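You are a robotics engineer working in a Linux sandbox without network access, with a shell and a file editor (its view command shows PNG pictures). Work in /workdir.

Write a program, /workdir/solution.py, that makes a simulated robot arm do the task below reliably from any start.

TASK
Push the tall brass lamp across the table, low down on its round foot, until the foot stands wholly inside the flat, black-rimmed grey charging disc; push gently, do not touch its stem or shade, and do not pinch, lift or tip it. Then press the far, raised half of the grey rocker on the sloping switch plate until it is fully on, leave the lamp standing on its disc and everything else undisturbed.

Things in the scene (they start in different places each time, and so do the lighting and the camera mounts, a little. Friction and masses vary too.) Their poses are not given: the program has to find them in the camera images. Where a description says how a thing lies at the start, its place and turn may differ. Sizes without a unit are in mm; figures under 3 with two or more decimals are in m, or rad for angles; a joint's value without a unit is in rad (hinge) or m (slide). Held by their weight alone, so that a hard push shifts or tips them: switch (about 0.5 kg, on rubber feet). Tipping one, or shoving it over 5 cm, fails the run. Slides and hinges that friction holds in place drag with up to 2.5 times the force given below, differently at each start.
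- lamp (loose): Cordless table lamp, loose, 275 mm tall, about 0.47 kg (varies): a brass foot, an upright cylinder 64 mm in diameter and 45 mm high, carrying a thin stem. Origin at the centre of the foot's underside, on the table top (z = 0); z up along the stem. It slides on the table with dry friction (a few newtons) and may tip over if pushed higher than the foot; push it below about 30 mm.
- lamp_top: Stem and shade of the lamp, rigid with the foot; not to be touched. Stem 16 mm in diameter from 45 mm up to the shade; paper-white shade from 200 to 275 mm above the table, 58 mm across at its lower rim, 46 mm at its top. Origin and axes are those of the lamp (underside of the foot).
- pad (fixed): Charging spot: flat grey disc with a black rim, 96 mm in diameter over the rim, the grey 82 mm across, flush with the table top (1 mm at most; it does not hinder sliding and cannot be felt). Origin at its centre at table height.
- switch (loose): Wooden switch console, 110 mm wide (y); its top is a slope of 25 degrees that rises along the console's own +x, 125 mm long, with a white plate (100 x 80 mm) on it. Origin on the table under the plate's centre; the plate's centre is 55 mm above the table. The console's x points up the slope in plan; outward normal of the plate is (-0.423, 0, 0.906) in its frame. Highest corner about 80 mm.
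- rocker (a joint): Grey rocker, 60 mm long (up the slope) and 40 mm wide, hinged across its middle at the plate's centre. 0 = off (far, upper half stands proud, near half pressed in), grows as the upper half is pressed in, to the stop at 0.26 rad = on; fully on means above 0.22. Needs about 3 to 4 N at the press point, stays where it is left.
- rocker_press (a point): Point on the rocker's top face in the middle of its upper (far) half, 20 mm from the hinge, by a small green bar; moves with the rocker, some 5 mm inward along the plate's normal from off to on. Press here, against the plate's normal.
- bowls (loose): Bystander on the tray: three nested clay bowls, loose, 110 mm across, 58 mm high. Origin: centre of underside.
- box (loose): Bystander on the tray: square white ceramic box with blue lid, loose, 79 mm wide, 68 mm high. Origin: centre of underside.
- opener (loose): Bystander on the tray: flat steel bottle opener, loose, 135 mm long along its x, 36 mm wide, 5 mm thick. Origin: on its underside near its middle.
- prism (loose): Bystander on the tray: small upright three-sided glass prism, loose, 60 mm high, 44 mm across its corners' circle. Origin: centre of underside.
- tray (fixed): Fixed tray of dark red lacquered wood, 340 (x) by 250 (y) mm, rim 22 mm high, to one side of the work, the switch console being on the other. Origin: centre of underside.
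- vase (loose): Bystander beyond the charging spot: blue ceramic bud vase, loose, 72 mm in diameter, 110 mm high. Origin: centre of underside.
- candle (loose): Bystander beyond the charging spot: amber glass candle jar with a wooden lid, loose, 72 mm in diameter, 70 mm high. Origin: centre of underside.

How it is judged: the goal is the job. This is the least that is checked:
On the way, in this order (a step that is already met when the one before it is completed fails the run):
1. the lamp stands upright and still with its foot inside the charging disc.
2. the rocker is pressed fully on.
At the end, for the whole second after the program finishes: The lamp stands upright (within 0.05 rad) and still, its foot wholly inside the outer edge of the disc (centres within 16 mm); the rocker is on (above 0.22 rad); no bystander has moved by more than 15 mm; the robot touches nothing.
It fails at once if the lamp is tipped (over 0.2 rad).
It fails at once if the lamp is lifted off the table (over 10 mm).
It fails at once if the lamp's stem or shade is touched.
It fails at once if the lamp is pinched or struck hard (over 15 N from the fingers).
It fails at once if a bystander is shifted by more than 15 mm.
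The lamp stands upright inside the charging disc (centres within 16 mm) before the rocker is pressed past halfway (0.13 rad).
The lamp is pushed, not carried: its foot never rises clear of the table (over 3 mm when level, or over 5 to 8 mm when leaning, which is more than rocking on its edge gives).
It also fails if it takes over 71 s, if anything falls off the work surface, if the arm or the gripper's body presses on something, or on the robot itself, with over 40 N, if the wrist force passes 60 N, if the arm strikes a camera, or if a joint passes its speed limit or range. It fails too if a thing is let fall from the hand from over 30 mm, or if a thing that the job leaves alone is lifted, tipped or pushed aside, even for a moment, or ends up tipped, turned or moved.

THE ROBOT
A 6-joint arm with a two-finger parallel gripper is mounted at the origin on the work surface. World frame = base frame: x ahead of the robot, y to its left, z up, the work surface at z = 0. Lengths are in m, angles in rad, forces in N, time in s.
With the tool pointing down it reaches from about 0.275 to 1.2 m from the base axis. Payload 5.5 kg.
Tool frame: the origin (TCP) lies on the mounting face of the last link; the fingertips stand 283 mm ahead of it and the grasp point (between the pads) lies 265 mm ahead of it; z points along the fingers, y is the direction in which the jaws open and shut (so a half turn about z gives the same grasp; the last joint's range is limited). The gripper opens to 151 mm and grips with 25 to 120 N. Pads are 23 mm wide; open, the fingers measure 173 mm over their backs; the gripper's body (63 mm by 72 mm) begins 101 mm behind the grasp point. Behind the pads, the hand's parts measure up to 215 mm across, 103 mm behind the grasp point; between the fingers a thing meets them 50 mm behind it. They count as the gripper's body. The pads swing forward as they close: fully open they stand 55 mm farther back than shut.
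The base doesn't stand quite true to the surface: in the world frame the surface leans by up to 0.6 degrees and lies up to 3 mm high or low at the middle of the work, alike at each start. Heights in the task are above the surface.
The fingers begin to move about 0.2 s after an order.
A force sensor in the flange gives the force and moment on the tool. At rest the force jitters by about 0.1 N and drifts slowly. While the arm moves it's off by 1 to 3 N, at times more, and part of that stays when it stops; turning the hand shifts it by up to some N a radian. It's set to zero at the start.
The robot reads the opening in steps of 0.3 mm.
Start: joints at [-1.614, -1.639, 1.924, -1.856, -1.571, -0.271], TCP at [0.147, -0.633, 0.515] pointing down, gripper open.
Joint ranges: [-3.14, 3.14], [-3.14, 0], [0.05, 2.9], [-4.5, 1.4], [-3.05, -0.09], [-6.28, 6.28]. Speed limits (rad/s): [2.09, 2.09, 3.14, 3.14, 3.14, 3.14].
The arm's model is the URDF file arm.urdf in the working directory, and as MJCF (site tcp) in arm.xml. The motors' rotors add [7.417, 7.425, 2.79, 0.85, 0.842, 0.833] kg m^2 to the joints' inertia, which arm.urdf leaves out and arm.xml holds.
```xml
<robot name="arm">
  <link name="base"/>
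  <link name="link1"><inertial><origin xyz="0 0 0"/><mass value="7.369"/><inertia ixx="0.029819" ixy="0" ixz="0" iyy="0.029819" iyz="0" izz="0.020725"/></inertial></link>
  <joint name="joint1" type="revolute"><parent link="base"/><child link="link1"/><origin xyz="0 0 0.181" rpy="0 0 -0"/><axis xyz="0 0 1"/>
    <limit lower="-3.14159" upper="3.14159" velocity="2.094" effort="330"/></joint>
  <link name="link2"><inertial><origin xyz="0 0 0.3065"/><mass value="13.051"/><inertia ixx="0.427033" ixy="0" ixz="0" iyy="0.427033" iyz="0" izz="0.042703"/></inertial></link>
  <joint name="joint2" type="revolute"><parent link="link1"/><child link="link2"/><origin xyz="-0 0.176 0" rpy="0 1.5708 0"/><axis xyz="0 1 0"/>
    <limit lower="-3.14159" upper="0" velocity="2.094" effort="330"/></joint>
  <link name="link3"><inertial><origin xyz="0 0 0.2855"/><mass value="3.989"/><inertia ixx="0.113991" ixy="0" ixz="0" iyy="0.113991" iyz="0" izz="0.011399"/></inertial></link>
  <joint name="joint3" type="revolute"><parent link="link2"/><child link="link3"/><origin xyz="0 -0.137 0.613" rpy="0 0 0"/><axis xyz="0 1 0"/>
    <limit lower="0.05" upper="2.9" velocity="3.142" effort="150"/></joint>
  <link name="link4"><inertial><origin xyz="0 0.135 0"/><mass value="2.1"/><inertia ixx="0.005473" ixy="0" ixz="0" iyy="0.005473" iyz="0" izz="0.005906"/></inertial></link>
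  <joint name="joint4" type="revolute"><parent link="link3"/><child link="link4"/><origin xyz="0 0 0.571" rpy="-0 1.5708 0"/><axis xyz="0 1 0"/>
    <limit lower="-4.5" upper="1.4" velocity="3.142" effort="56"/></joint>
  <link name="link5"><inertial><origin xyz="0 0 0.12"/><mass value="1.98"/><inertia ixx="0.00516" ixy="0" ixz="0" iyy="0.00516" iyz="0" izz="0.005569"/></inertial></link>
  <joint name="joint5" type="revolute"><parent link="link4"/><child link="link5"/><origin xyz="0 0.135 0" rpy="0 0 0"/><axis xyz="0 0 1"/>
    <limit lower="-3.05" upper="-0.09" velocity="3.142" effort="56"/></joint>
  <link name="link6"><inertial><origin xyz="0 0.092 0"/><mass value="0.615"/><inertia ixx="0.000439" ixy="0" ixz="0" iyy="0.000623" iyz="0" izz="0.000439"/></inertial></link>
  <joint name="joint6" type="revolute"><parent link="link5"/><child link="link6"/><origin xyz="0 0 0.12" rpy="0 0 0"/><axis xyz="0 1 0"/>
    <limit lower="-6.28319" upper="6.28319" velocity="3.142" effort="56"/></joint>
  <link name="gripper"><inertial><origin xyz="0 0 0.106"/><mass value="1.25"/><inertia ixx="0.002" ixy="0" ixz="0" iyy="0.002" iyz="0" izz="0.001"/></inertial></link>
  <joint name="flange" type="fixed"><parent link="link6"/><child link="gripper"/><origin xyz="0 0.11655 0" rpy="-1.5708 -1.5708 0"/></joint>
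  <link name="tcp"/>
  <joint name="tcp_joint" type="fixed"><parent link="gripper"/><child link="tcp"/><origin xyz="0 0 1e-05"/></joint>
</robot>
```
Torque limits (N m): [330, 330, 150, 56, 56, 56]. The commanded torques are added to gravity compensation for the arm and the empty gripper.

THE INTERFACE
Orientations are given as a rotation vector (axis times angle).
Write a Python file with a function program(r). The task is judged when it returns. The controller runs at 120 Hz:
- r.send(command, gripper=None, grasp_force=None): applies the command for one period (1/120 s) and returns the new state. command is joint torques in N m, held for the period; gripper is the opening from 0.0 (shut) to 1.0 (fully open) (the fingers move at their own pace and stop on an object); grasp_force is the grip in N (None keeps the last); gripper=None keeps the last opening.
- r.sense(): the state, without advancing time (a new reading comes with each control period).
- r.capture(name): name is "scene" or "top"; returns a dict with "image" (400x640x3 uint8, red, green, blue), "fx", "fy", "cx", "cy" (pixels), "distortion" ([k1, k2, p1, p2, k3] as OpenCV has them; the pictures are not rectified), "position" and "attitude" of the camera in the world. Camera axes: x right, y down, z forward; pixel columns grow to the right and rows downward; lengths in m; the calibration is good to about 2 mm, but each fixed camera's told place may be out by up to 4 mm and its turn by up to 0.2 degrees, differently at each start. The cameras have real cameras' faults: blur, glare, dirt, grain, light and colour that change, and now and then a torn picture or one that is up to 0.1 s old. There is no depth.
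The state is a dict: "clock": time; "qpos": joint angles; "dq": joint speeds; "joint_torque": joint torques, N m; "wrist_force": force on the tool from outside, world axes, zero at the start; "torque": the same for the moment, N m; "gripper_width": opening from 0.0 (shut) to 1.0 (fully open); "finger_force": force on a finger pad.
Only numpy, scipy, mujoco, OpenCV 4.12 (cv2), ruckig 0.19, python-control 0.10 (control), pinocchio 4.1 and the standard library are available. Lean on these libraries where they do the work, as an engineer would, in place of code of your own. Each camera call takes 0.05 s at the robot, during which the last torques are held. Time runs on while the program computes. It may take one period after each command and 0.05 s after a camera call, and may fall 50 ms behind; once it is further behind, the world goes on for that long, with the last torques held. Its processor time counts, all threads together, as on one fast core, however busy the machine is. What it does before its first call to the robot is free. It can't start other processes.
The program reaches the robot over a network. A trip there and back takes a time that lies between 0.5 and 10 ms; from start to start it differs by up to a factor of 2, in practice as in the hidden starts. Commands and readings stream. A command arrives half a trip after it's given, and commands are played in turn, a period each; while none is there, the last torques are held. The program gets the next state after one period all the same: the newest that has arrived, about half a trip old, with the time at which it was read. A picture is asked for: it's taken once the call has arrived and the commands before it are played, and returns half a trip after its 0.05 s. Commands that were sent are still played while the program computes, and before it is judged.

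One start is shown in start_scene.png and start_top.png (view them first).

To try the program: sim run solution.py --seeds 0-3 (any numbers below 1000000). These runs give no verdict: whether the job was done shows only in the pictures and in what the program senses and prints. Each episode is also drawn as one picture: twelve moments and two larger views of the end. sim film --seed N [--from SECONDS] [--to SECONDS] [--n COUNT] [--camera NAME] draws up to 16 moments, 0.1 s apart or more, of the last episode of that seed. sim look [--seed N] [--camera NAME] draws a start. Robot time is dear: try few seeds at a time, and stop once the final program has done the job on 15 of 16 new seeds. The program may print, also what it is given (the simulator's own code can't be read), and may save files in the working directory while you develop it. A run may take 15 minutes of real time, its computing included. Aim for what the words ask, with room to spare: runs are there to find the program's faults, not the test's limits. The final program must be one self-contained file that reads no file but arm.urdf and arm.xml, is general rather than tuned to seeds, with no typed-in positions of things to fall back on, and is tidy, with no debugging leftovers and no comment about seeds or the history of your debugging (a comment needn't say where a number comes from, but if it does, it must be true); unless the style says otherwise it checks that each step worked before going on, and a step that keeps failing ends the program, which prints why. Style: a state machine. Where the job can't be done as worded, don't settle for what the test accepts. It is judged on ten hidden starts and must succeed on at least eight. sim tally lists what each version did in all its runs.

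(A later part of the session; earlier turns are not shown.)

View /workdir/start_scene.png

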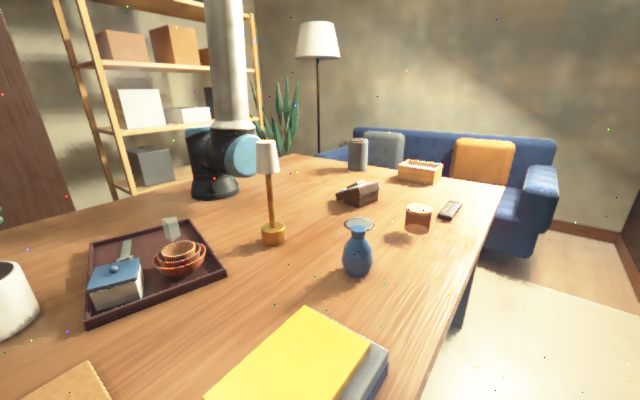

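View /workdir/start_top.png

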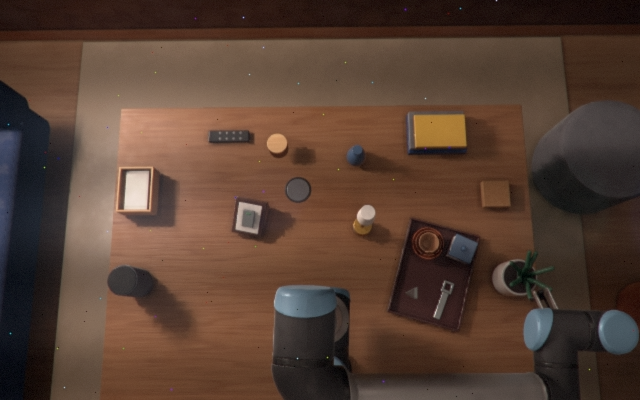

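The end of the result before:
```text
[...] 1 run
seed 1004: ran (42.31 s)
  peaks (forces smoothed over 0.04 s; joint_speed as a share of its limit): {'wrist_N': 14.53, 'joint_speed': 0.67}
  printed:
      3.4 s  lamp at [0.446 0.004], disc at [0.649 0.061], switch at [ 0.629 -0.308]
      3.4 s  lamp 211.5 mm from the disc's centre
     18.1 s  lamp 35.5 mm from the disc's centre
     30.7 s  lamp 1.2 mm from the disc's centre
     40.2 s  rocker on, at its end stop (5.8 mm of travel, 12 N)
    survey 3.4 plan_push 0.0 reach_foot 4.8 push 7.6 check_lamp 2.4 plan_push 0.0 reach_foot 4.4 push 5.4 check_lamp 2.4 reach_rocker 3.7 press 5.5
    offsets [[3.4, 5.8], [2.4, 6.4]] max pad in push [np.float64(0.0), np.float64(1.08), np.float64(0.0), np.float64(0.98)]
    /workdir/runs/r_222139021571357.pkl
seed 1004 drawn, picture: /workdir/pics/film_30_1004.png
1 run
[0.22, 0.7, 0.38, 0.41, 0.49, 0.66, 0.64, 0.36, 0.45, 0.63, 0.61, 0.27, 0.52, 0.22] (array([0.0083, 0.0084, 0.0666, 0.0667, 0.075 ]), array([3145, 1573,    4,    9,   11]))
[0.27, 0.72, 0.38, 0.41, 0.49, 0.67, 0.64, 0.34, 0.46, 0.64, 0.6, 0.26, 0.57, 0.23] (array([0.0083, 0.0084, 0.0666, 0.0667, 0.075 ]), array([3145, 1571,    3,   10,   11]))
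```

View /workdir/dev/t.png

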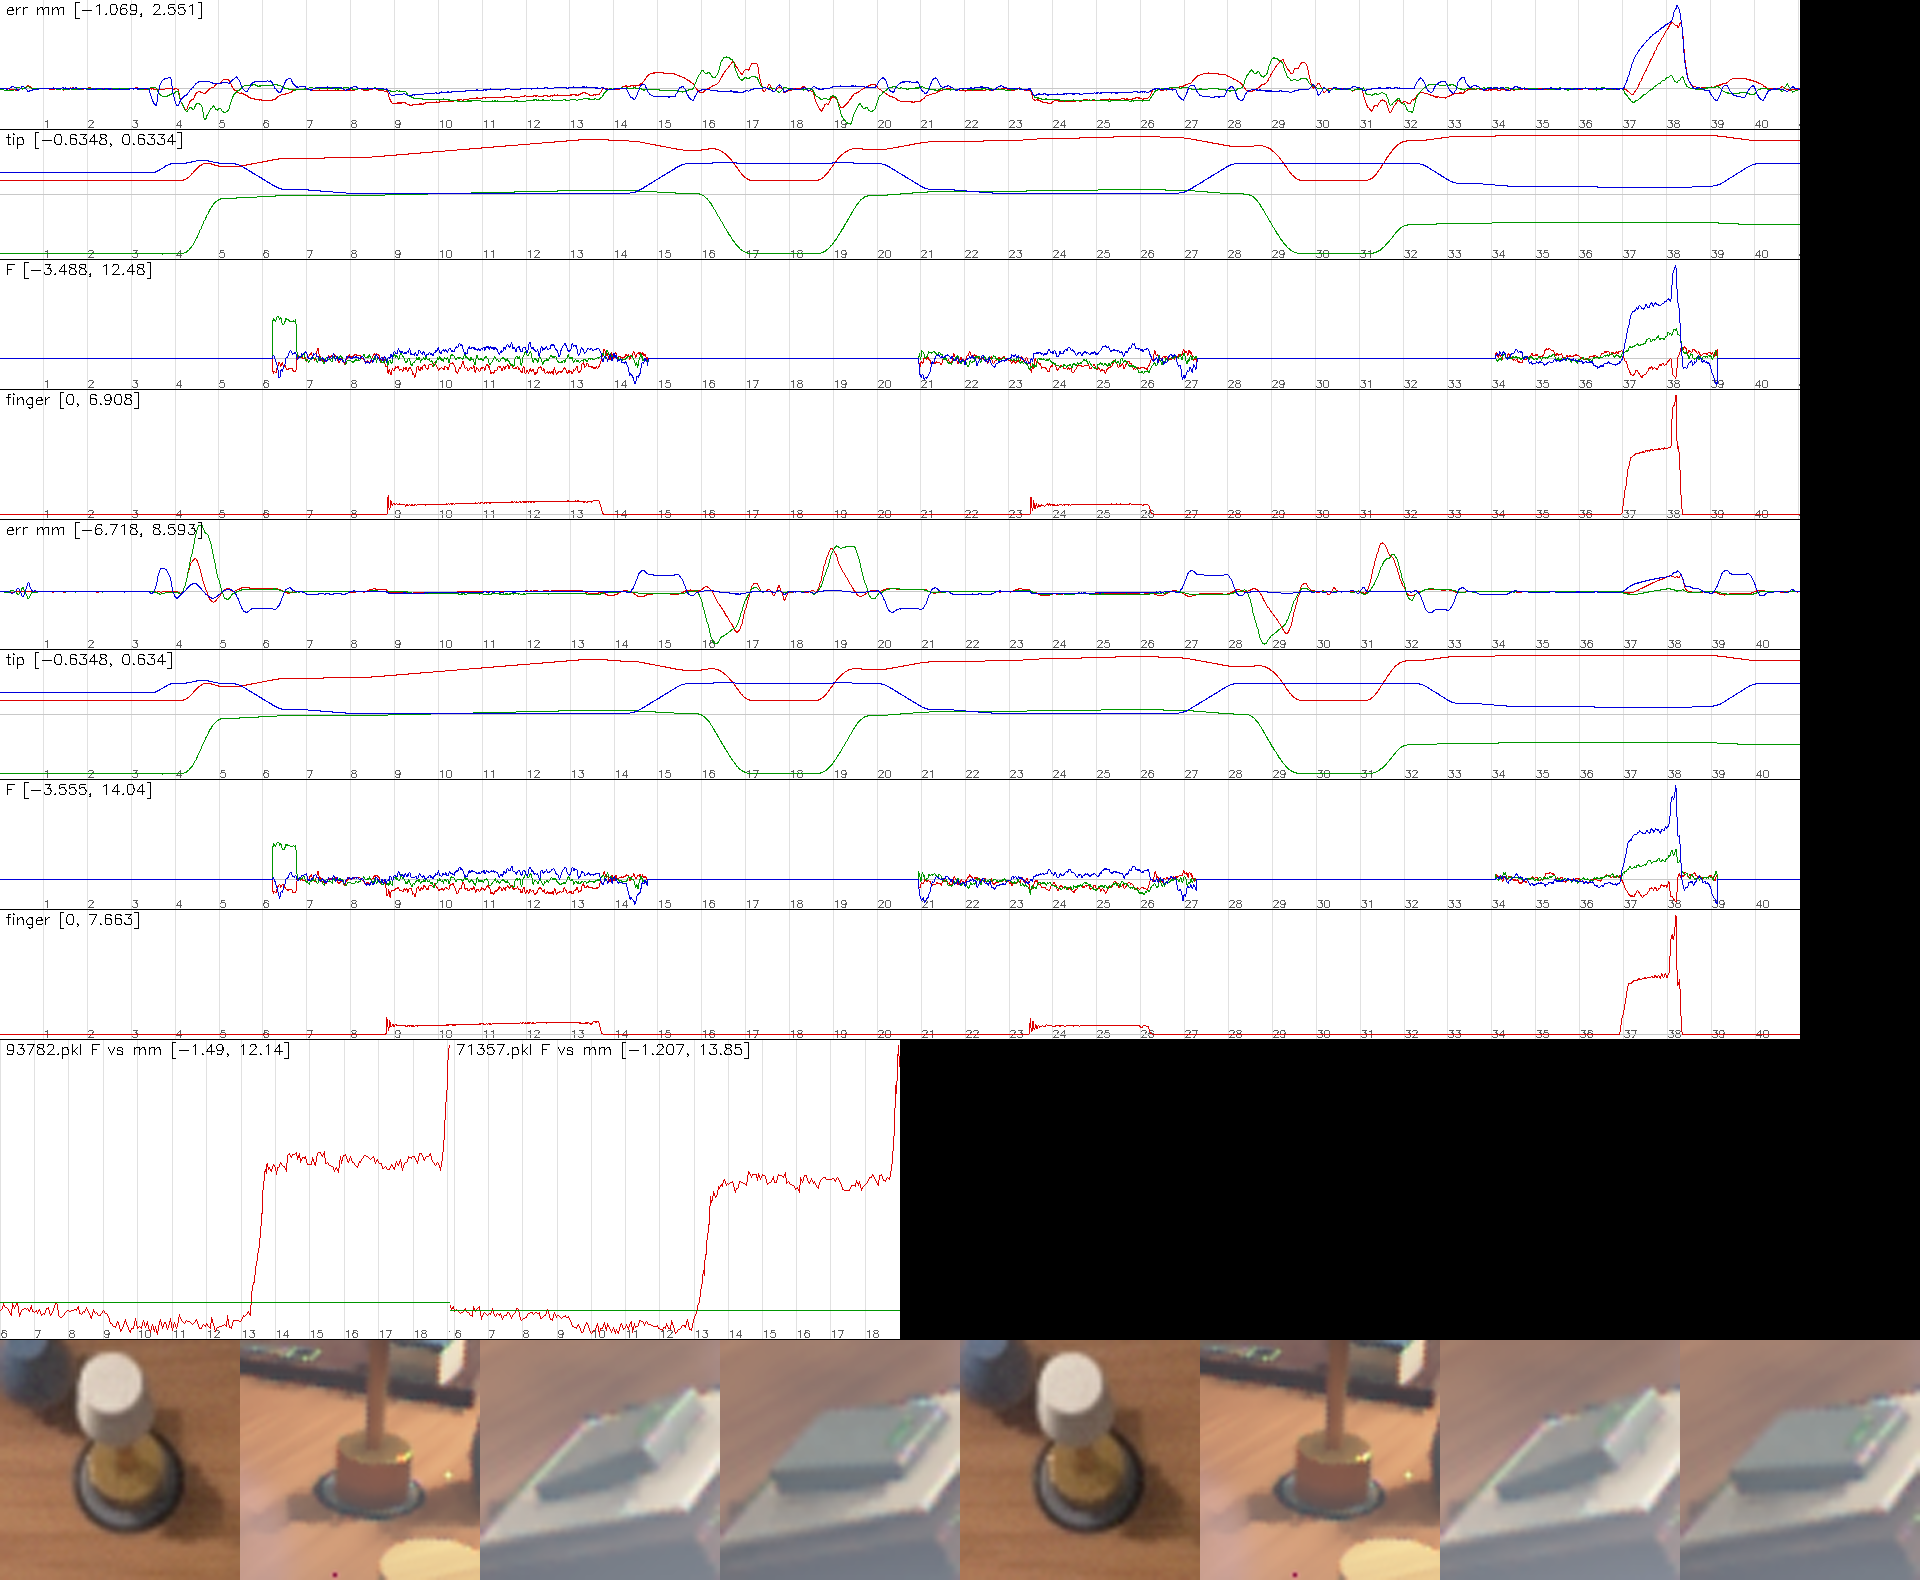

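```bash
cd /workdir; md5sum solution.py; sim run solution.py --seeds 2000-2007
```

```text
fb0c0435beb842c37438fd352b68ab21  solution.py
seed 2000: ran (42.18 s)
  peaks (forces smoothed over 0.04 s; joint_speed as a share of its limit): {'wrist_N': 9.9, 'joint_speed': 0.67}
  printed:
      3.3 s  lamp at [0.495 0.029], disc at [ 0.654 -0.046], switch at [0.453 0.428]
      3.3 s  lamp 176.6 mm from the disc's centre
     17.6 s  lamp 31.9 mm from the disc's centre
     29.8 s  lamp 3.4 mm from the disc's centre
     40.6 s  rocker on, at its end stop (6.4 mm of travel, 10 N)
seed 2001: ran (39.31 s, 0.05 s of it while the program computed)
  peaks (forces smoothed over 0.04 s; joint_speed as a share of its limit): {'wrist_N': 10.95, 'joint_speed': 0.67}
  printed:
      3.4 s  lamp at [ 0.552 -0.087], disc at [ 0.643 -0.03 ], switch at [0.374 0.267]
      3.4 s  lamp 107.2 mm from the disc's centre
     15.4 s  lamp 29.0 mm from the disc's centre
     27.1 s  lamp 0.8 mm from the disc's centre
     37.7 s  rocker on, at its end stop (6.3 mm of travel, 11 N)
seed 2002: ran (40.41 s, 0.05 s of it while the program computed)
  peaks (forces smoothed over 0.04 s; joint_speed as a share of its limit): {'wrist_N': 13.46, 'joint_speed': 0.67}
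  printed:
      3.4 s  lamp at [0.498 0.002], disc at [ 0.655 -0.065], switch at [ 0.607 -0.292]
      3.4 s  lamp 171.0 mm from the disc's centre
     17.4 s  lamp 33.1 mm from the disc's centre
     29.6 s  lamp 1.2 mm from the disc's centre
     38.8 s  rocker on, at its end stop (5.8 mm of travel, 14 N)
seed 2003: ran (43.45 s, 0.1 s of it while the program computed)
  peaks (forces smoothed over 0.04 s; joint_speed as a share of its limit): {'wrist_N': 9.29, 'joint_speed': 0.67}
  printed:
      3.4 s  lamp at [0.52  0.152], disc at [ 0.666 -0.067], switch at [ 0.445 -0.261]
      3.4 s  lamp 262.9 mm from the disc's centre
     20.3 s  lamp 35.1 mm from the disc's centre
     32.7 s  lamp 0.8 mm from the disc's centre
     41.9 s  rocker on, at its end stop (6.0 mm of travel, 10 N)
seed 2004: ran (40.5 s)
  peaks (forces smoothed over 0.04 s; joint_speed as a share of its limit): {'wrist_N': 11.2, 'joint_speed': 0.67}
  printed:
      3.3 s  lamp at [ 0.457 -0.025], disc at [ 0.648 -0.087], switch at [ 0.474 -0.344]
      3.3 s  lamp 201.1 mm from the disc's centre
     17.9 s  lamp 31.7 mm from the disc's centre
     29.9 s  lamp 1.4 mm from the disc's centre
     38.9 s  rocker on, at its end stop (6.0 mm of travel, 11 N)
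seed 2005: ran (39.18 s)
  peaks (forces smoothed over 0.04 s; joint_speed as a share of its limit): {'wrist_N': 10.25, 'joint_speed': 0.67}
  printed:
      3.3 s  lamp at [ 0.523 -0.   ], disc at [0.621 0.021], switch at [0.571 0.256]
      3.3 s  lamp 100.6 mm from the disc's centre
     15.3 s  lamp 31.6 mm from the disc's centre
     27.3 s  lamp 0.8 mm from the disc's centre
     37.6 s  rocker on, at its end stop (6.1 mm of travel, 12 N)
seed 2006: ran (38.25 s)
  peaks (forces smoothed over 0.04 s; joint_speed as a share of its limit): {'wrist_N': 9.05, 'joint_speed': 0.67}
  printed:
      3.3 s  lamp at [0.566 0.024], disc at [0.644 0.09 ], switch at [ 0.457 -0.409]
      3.3 s  lamp 102.8 mm from the disc's centre
     15.4 s  lamp 28.4 mm from the disc's centre
     27.2 s  lamp 1.8 mm from the disc's centre
     36.6 s  rocker on, at its end stop (6.0 mm of travel, 9 N)
seed 2007: ran (40.73 s)
  peaks (forces smoothed over 0.04 s; joint_speed as a share of its limit): {'wrist_N': 9.52, 'joint_speed': 0.67}
  printed:
      3.4 s  lamp at [0.489 0.095], disc at [0.637 0.025], switch at [ 0.538 -0.264]
      3.4 s  lamp 164.1 mm from the disc's centre
     17.6 s  lamp 30.5 mm from the disc's centre
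     30.0 s  lamp 1.5 mm from the disc's centre
     39.1 s  rocker on, at its end stop (5.9 mm of travel, 10 N)
seed 2000 drawn, picture: /workdir/pics/film_38_2000.png
seed 2001 drawn, picture: /workdir/pics/film_38_2001.png
seed 2002 drawn, picture: /workdir/pics/film_38_2002.png
seed 2003 drawn, picture: /workdir/pics/film_38_2003.png
seed 2004 drawn, picture: /workdir/pics/film_38_2004.png
seed 2005 drawn, picture: /workdir/pics/film_38_2005.png
seed 2006 drawn, picture: /workdir/pics/film_38_2006.png
seed 2007 drawn, picture: /workdir/pics/film_38_2007.png
8 run
```

```bash
cd /workdir; sim run solution.py --seeds 2008-2015; python - <<'E'
import cv2,numpy as np,glob
for j,seeds in enumerate((range(2000,2008),range(2008,2016))):
    ims=[]
    for s in seeds:
        im=cv2.imread(glob.glob(f'/workdir/pics/film_*_{s}.png')[0])
        a=cv2.resize(im[675+130:675+290,170:410],None,fx=2,fy=2,interpolation=cv2.INTER_CUBIC); b=cv2.resize(im[675+130:675+343,600+130:600+450],(480,320),interpolation=cv2.INTER_CUBIC)
        i=np.hstack([a,b]); cv2.putText(i,str(s),(3,14),0,.5,(255,255,255)); ims.append(i)
    cv2.imwrite(f'/workdir/dev/end{j}.png',np.vstack([np.hstack(ims[i:i+2]) for i in range(0,8,2)]))
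E
```

View /workdir/dev/end0.png

View /workdir/dev/end1.png

```text
seed 2008: ran (39.93 s)
  peaks (forces smoothed over 0.04 s; joint_speed as a share of its limit): {'wrist_N': 10.12, 'joint_speed': 0.67}
  printed:
      3.3 s  lamp at [0.577 0.091], disc at [0.629 0.052], switch at [0.358 0.28 ]
      3.3 s  lamp 65.5 mm from the disc's centre
     15.2 s  lamp 31.5 mm from the disc's centre
     27.7 s  lamp 0.9 mm from the disc's centre
     38.3 s  rocker on, at its end stop (6.4 mm of travel, 11 N)
seed 2009: ran (39.86 s)
  peaks (forces smoothed over 0.04 s; joint_speed as a share of its limit): {'wrist_N': 11.99, 'joint_speed': 0.67}
  printed:
      3.3 s  lamp at [ 0.493 -0.066], disc at [ 0.633 -0.057], switch at [0.664 0.214]
      3.3 s  lamp 139.7 mm from the disc's centre
     16.1 s  lamp 36.8 mm from the disc's centre
     28.1 s  lamp 0.9 mm from the disc's centre
     38.3 s  rocker on, at its end stop (6.5 mm of travel, 12 N)
seed 2010: ran (38.13 s)
  peaks (forces smoothed over 0.04 s; joint_speed as a share of its limit): {'wrist_N': 10.96, 'joint_speed': 0.67}
  printed:
      3.3 s  lamp at [ 0.566 -0.044], disc at [0.657 0.004], switch at [ 0.572 -0.289]
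      3.3 s  lamp 102.9 mm from the disc's centre
     15.3 s  lamp 34.6 mm from the disc's centre
     27.3 s  lamp 0.6 mm from the disc's centre
     36.5 s  rocker on, at its end stop (5.7 mm of travel, 11 N)
seed 2011: ran (40.79 s, 0.05 s of it while the program computed)
  peaks (forces smoothed over 0.04 s; joint_speed as a share of its limit): {'wrist_N': 11.16, 'joint_speed': 0.67}
  printed:
      3.4 s  lamp at [ 0.447 -0.007], disc at [ 0.653 -0.026], switch at [ 0.536 -0.308]
      3.4 s  lamp 207.0 mm from the disc's centre
     18.1 s  lamp 30.5 mm from the disc's centre
     30.0 s  lamp 0.6 mm from the disc's centre
     39.2 s  rocker on, at its end stop (6.3 mm of travel, 11 N)
seed 2012: ran (43.22 s)
  peaks (forces smoothed over 0.04 s; joint_speed as a share of its limit): {'wrist_N': 12.23, 'joint_speed': 0.67}
  printed:
      3.4 s  lamp at [0.424 0.02 ], disc at [0.656 0.055], switch at [ 0.406 -0.461]
      3.4 s  lamp 235.3 mm from the disc's centre
     19.4 s  lamp 61.3 mm from the disc's centre
     32.0 s  lamp 0.8 mm from the disc's centre
     41.6 s  rocker on, at its end stop (6.5 mm of travel, 11 N)
seed 2013: ran (39.78 s, 0.8 s of it while the program computed)
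  peaks (forces smoothed over 0.04 s; joint_speed as a share of its limit): {'wrist_N': 8.87, 'joint_speed': 0.67}
  printed:
      4.1 s  lamp at [ 0.586 -0.001], disc at [0.66  0.007], switch at [0.461 0.301]
      4.1 s  lamp 74.8 mm from the disc's centre
     15.6 s  lamp 32.8 mm from the disc's centre
     27.6 s  lamp 1.5 mm from the disc's centre
     38.2 s  rocker on, at its end stop (6.2 mm of travel, 9 N)
seed 2014: ran (41.23 s, 0.05 s of it while the program computed)
  peaks (forces smoothed over 0.04 s; joint_speed as a share of its limit): {'wrist_N': 9.5, 'joint_speed': 0.67}
  printed:
      3.4 s  lamp at [0.533 0.011], disc at [0.656 0.099], switch at [0.555 0.414]
      3.4 s  lamp 150.8 mm from the disc's centre
     16.7 s  lamp 35.1 mm from the disc's centre
     28.9 s  lamp 0.5 mm from the disc's centre
     39.6 s  rocker on, at its end stop (6.1 mm of travel, 10 N)
seed 2015: ran (40.77 s)
  peaks (forces smoothed over 0.04 s; joint_speed as a share of its limit): {'wrist_N': 9.32, 'joint_speed': 0.67}
  printed:
      3.3 s  lamp at [ 0.455 -0.061], disc at [ 0.632 -0.074], switch at [0.492 0.264]
      3.3 s  lamp 177.1 mm from the disc's centre
     17.1 s  lamp 29.1 mm from the disc's centre
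     28.8 s  lamp 0.5 mm from the disc's centre
     39.2 s  rocker on, at its end stop (6.5 mm of travel, 9 N)
seed 2008 drawn, picture: /workdir/pics/film_46_2008.png
seed 2009 drawn, picture: /workdir/pics/film_46_2009.png
seed 2010 drawn, picture: /workdir/pics/film_46_2010.png
seed 2011 drawn, picture: /workdir/pics/film_46_2011.png
seed 2012 drawn, picture: /workdir/pics/film_46_2012.png
seed 2013 drawn, picture: /workdir/pics/film_46_2013.png
seed 2014 drawn, picture: /workdir/pics/film_46_2014.png
seed 2015 drawn, picture: /workdir/pics/film_46_2015.png
8 run
```

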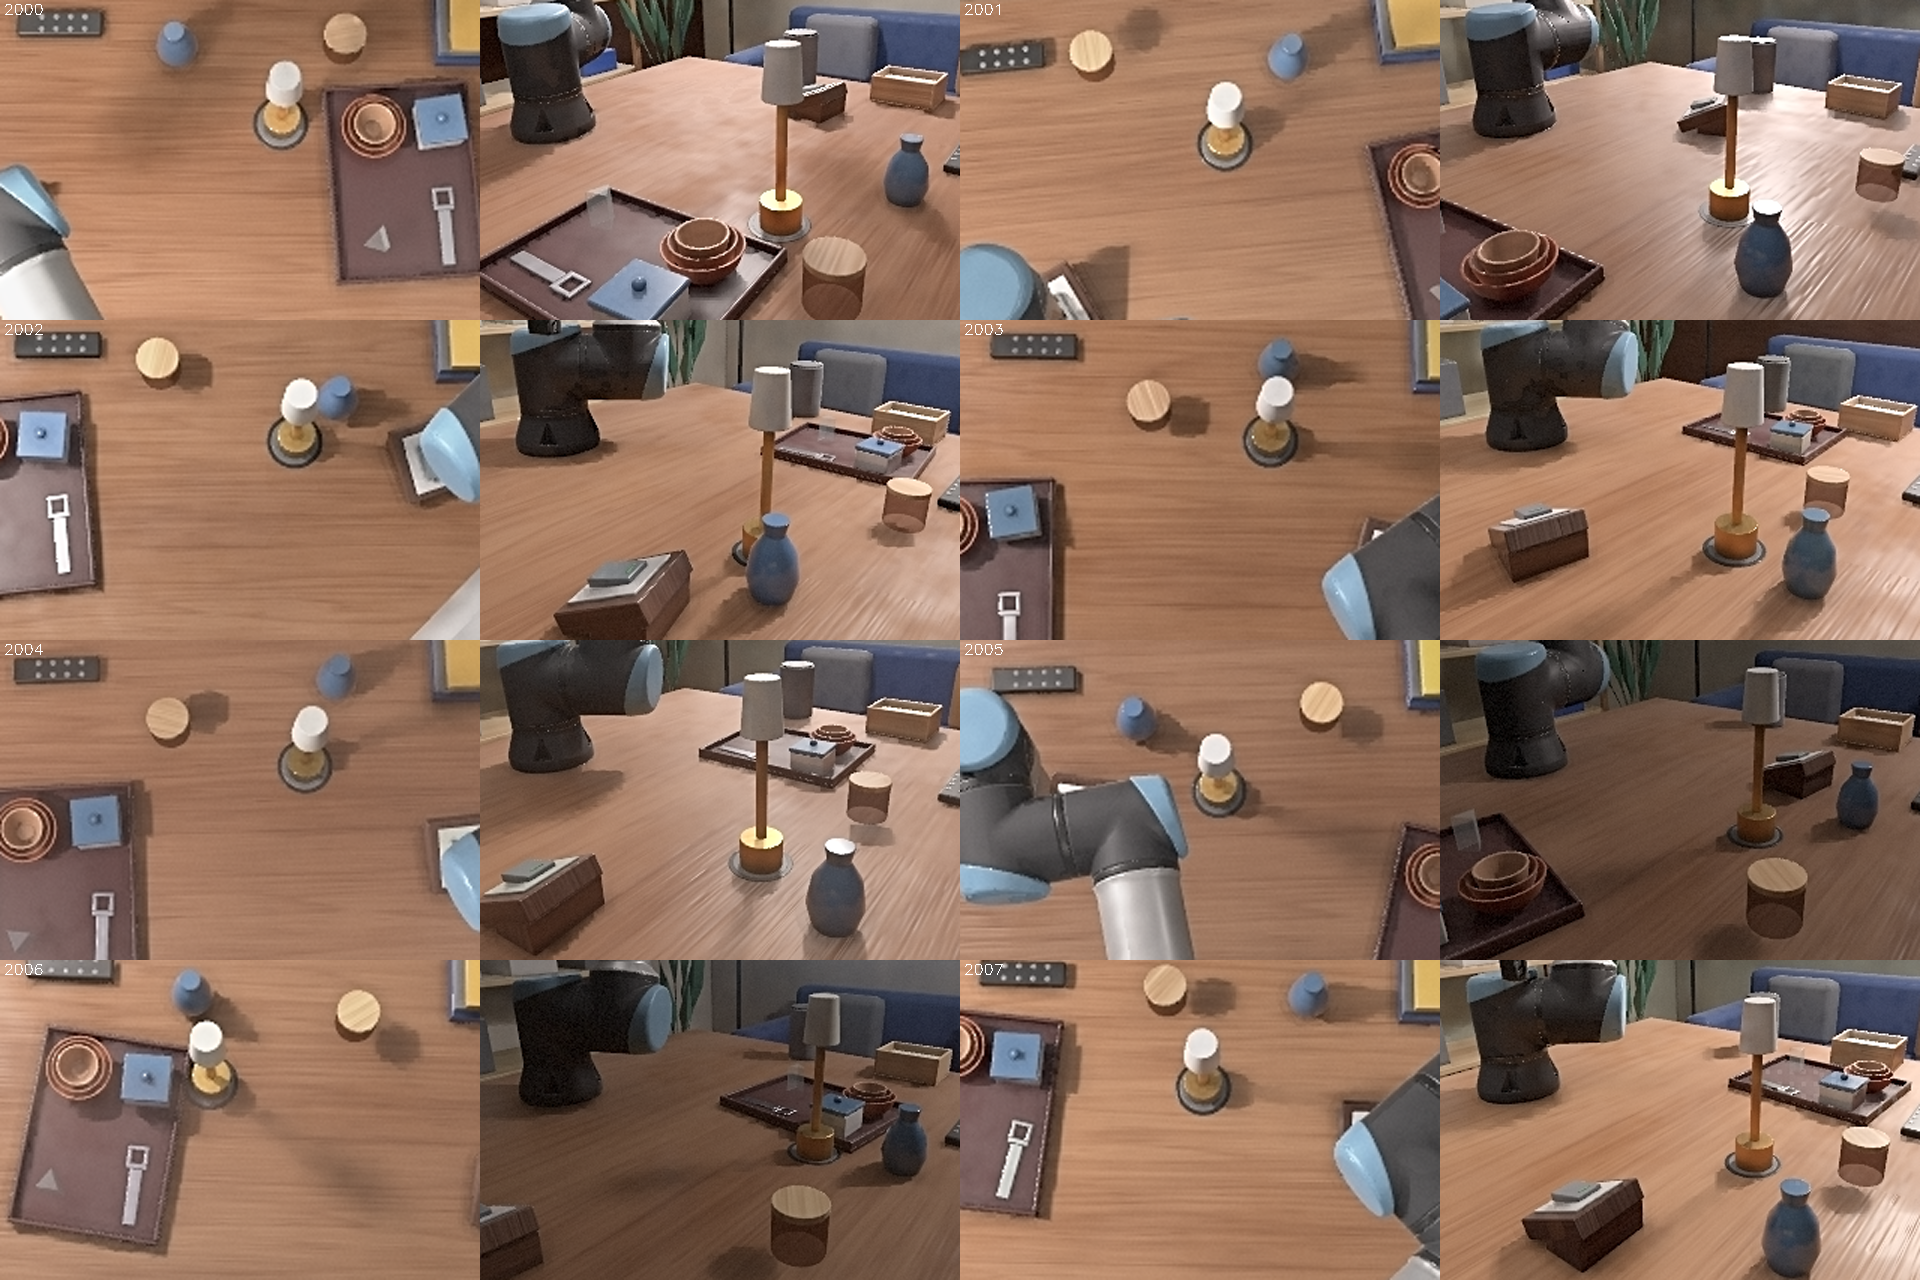

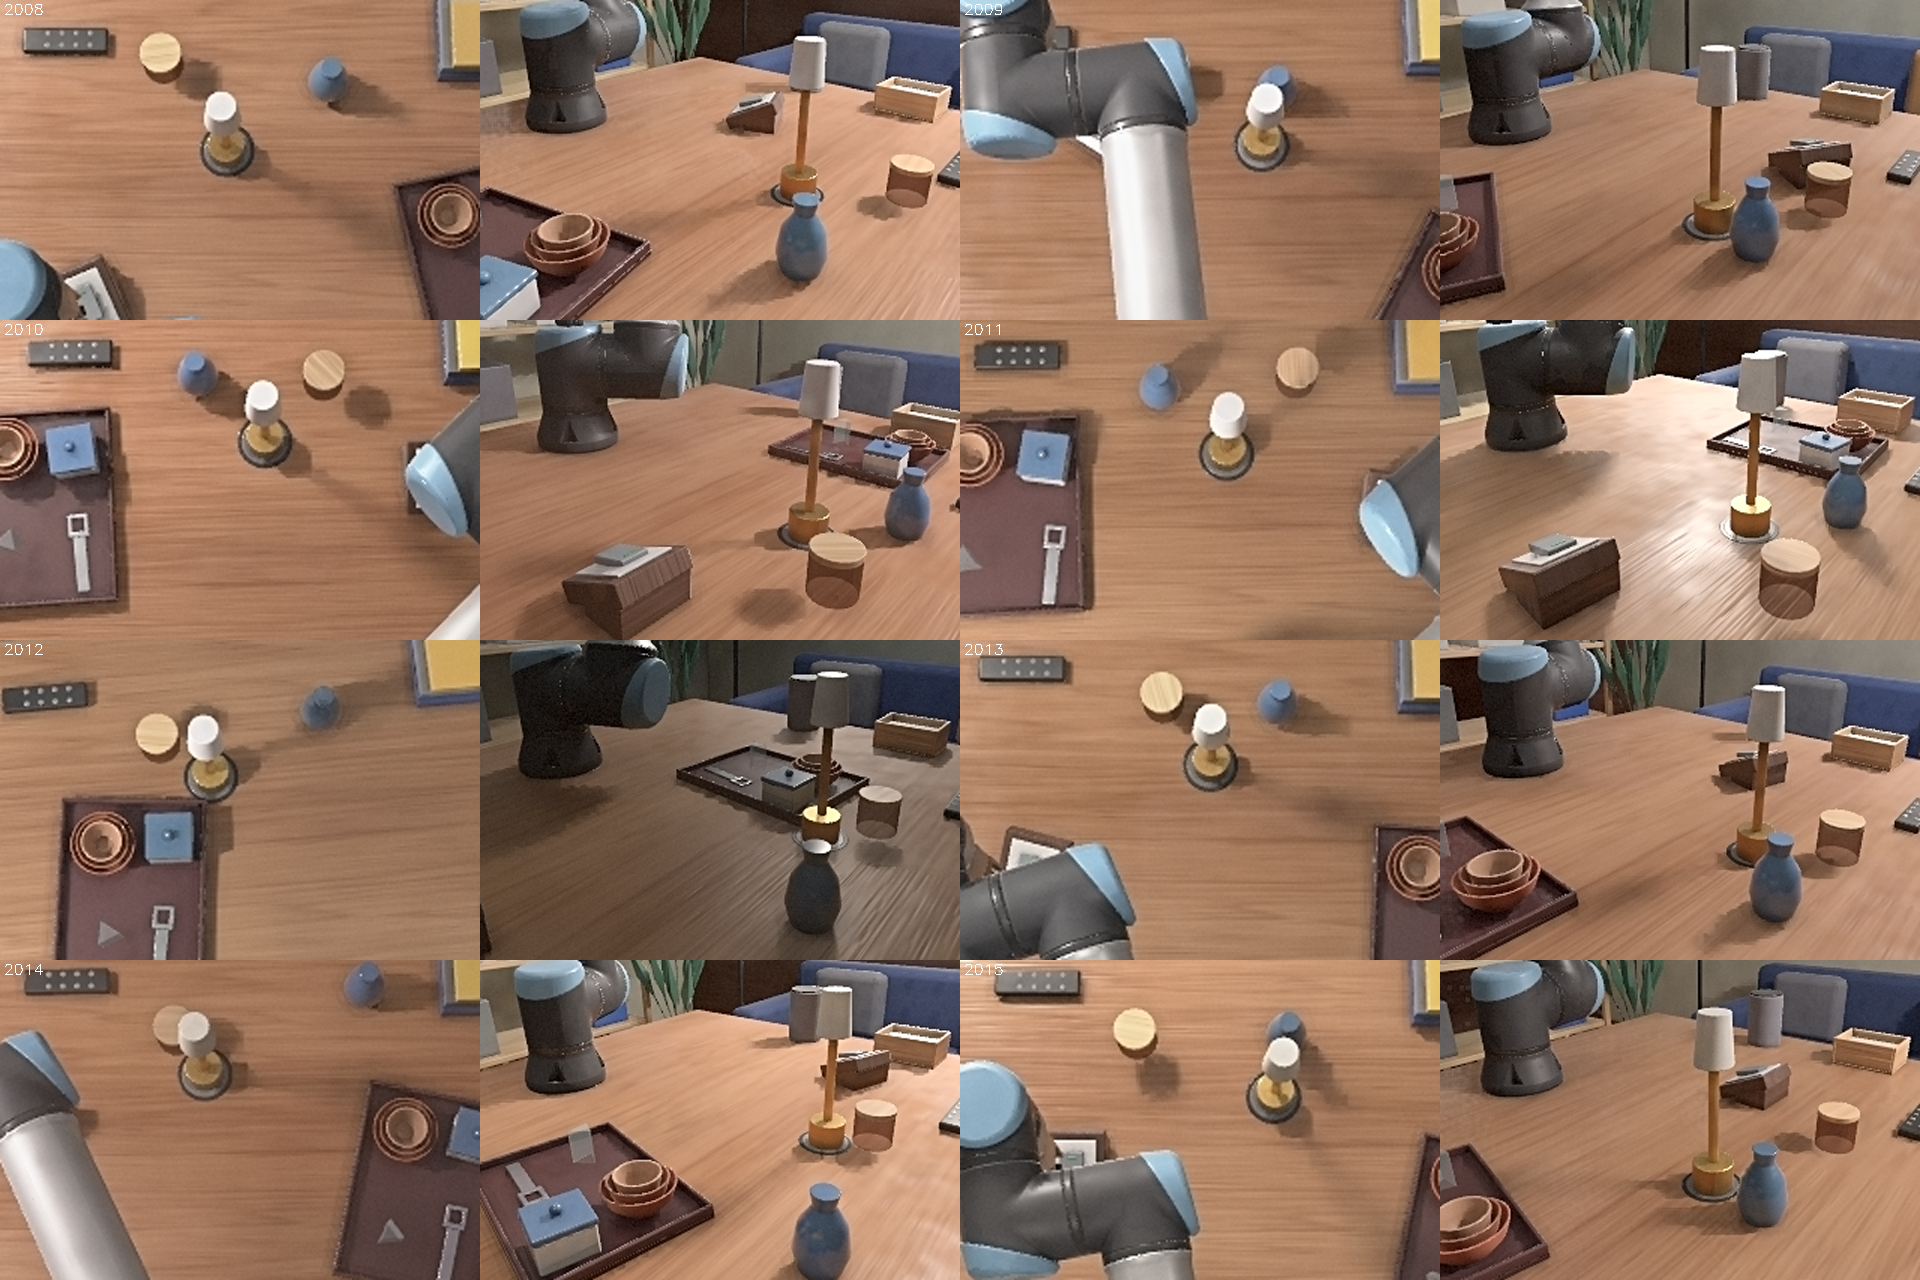

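```bash
cd /workdir; md5sum solution.py; sim tally; grep -nEi "seed|debug|pickle|open\(|trace" solution.py; awk 'length>120' solution.py | wc -l
```

```text
fb0c0435beb842c37438fd352b68ab21  solution.py
version 1, dev/grab.py: 4 runs, on seeds 0-3; peak wrist force 0 N, highest fall 0 mm, largest shift of a thing to be left alone 0 mm
version 2, dev/exp1.py: 1 runs, on seeds 1; peak wrist force 5 N, highest fall 0 mm, largest shift of a thing to be left alone 0 mm
version 3, dev/logged.py: 2 runs, on seeds 2-3; peak wrist force 16 N, highest fall 0 mm, largest shift of a thing to be left alone 0 mm
version 4, dev/logged.py: 4 runs, on seeds 22,28,30,38; peak wrist force 12 N, highest fall 0 mm, largest shift of a thing to be left alone 0 mm
version 5, dev/logged.py: 4 runs, on seeds 11-12,22,30; peak wrist force 12 N, highest fall 0 mm, largest shift of a thing to be left alone 0 mm
version 6, dev/logged.py: 4 runs, on seeds 50,58,62,76; peak wrist force 14 N, highest fall 0 mm, largest shift of a thing to be left alone 0 mm
version 7, solution.py: 8 runs, on seeds 1000-1007; peak wrist force 63 N, highest fall 0 mm, largest shift of a thing to be left alone 0 mm
version 8, dev/early.py: 1 runs, on seeds 1004; peak wrist force 61 N, highest fall 0 mm, largest shift of a thing to be left alone 0 mm
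version 9, dev/logged.py: 1 runs, on seeds 1004; peak wrist force 14 N, highest fall 0 mm, largest shift of a thing to be left alone 0 mm
version 10, dev/delayed.py: 1 runs, on seeds 1004; peak wrist force 14 N, highest fall 0 mm, largest shift of a thing to be left alone 0 mm
version 11, solution.py as it stands: 16 runs, on seeds 2000-2015; peak wrist force 14 N, highest fall 0 mm, largest shift of a thing to be left alone 0 mm
0
```

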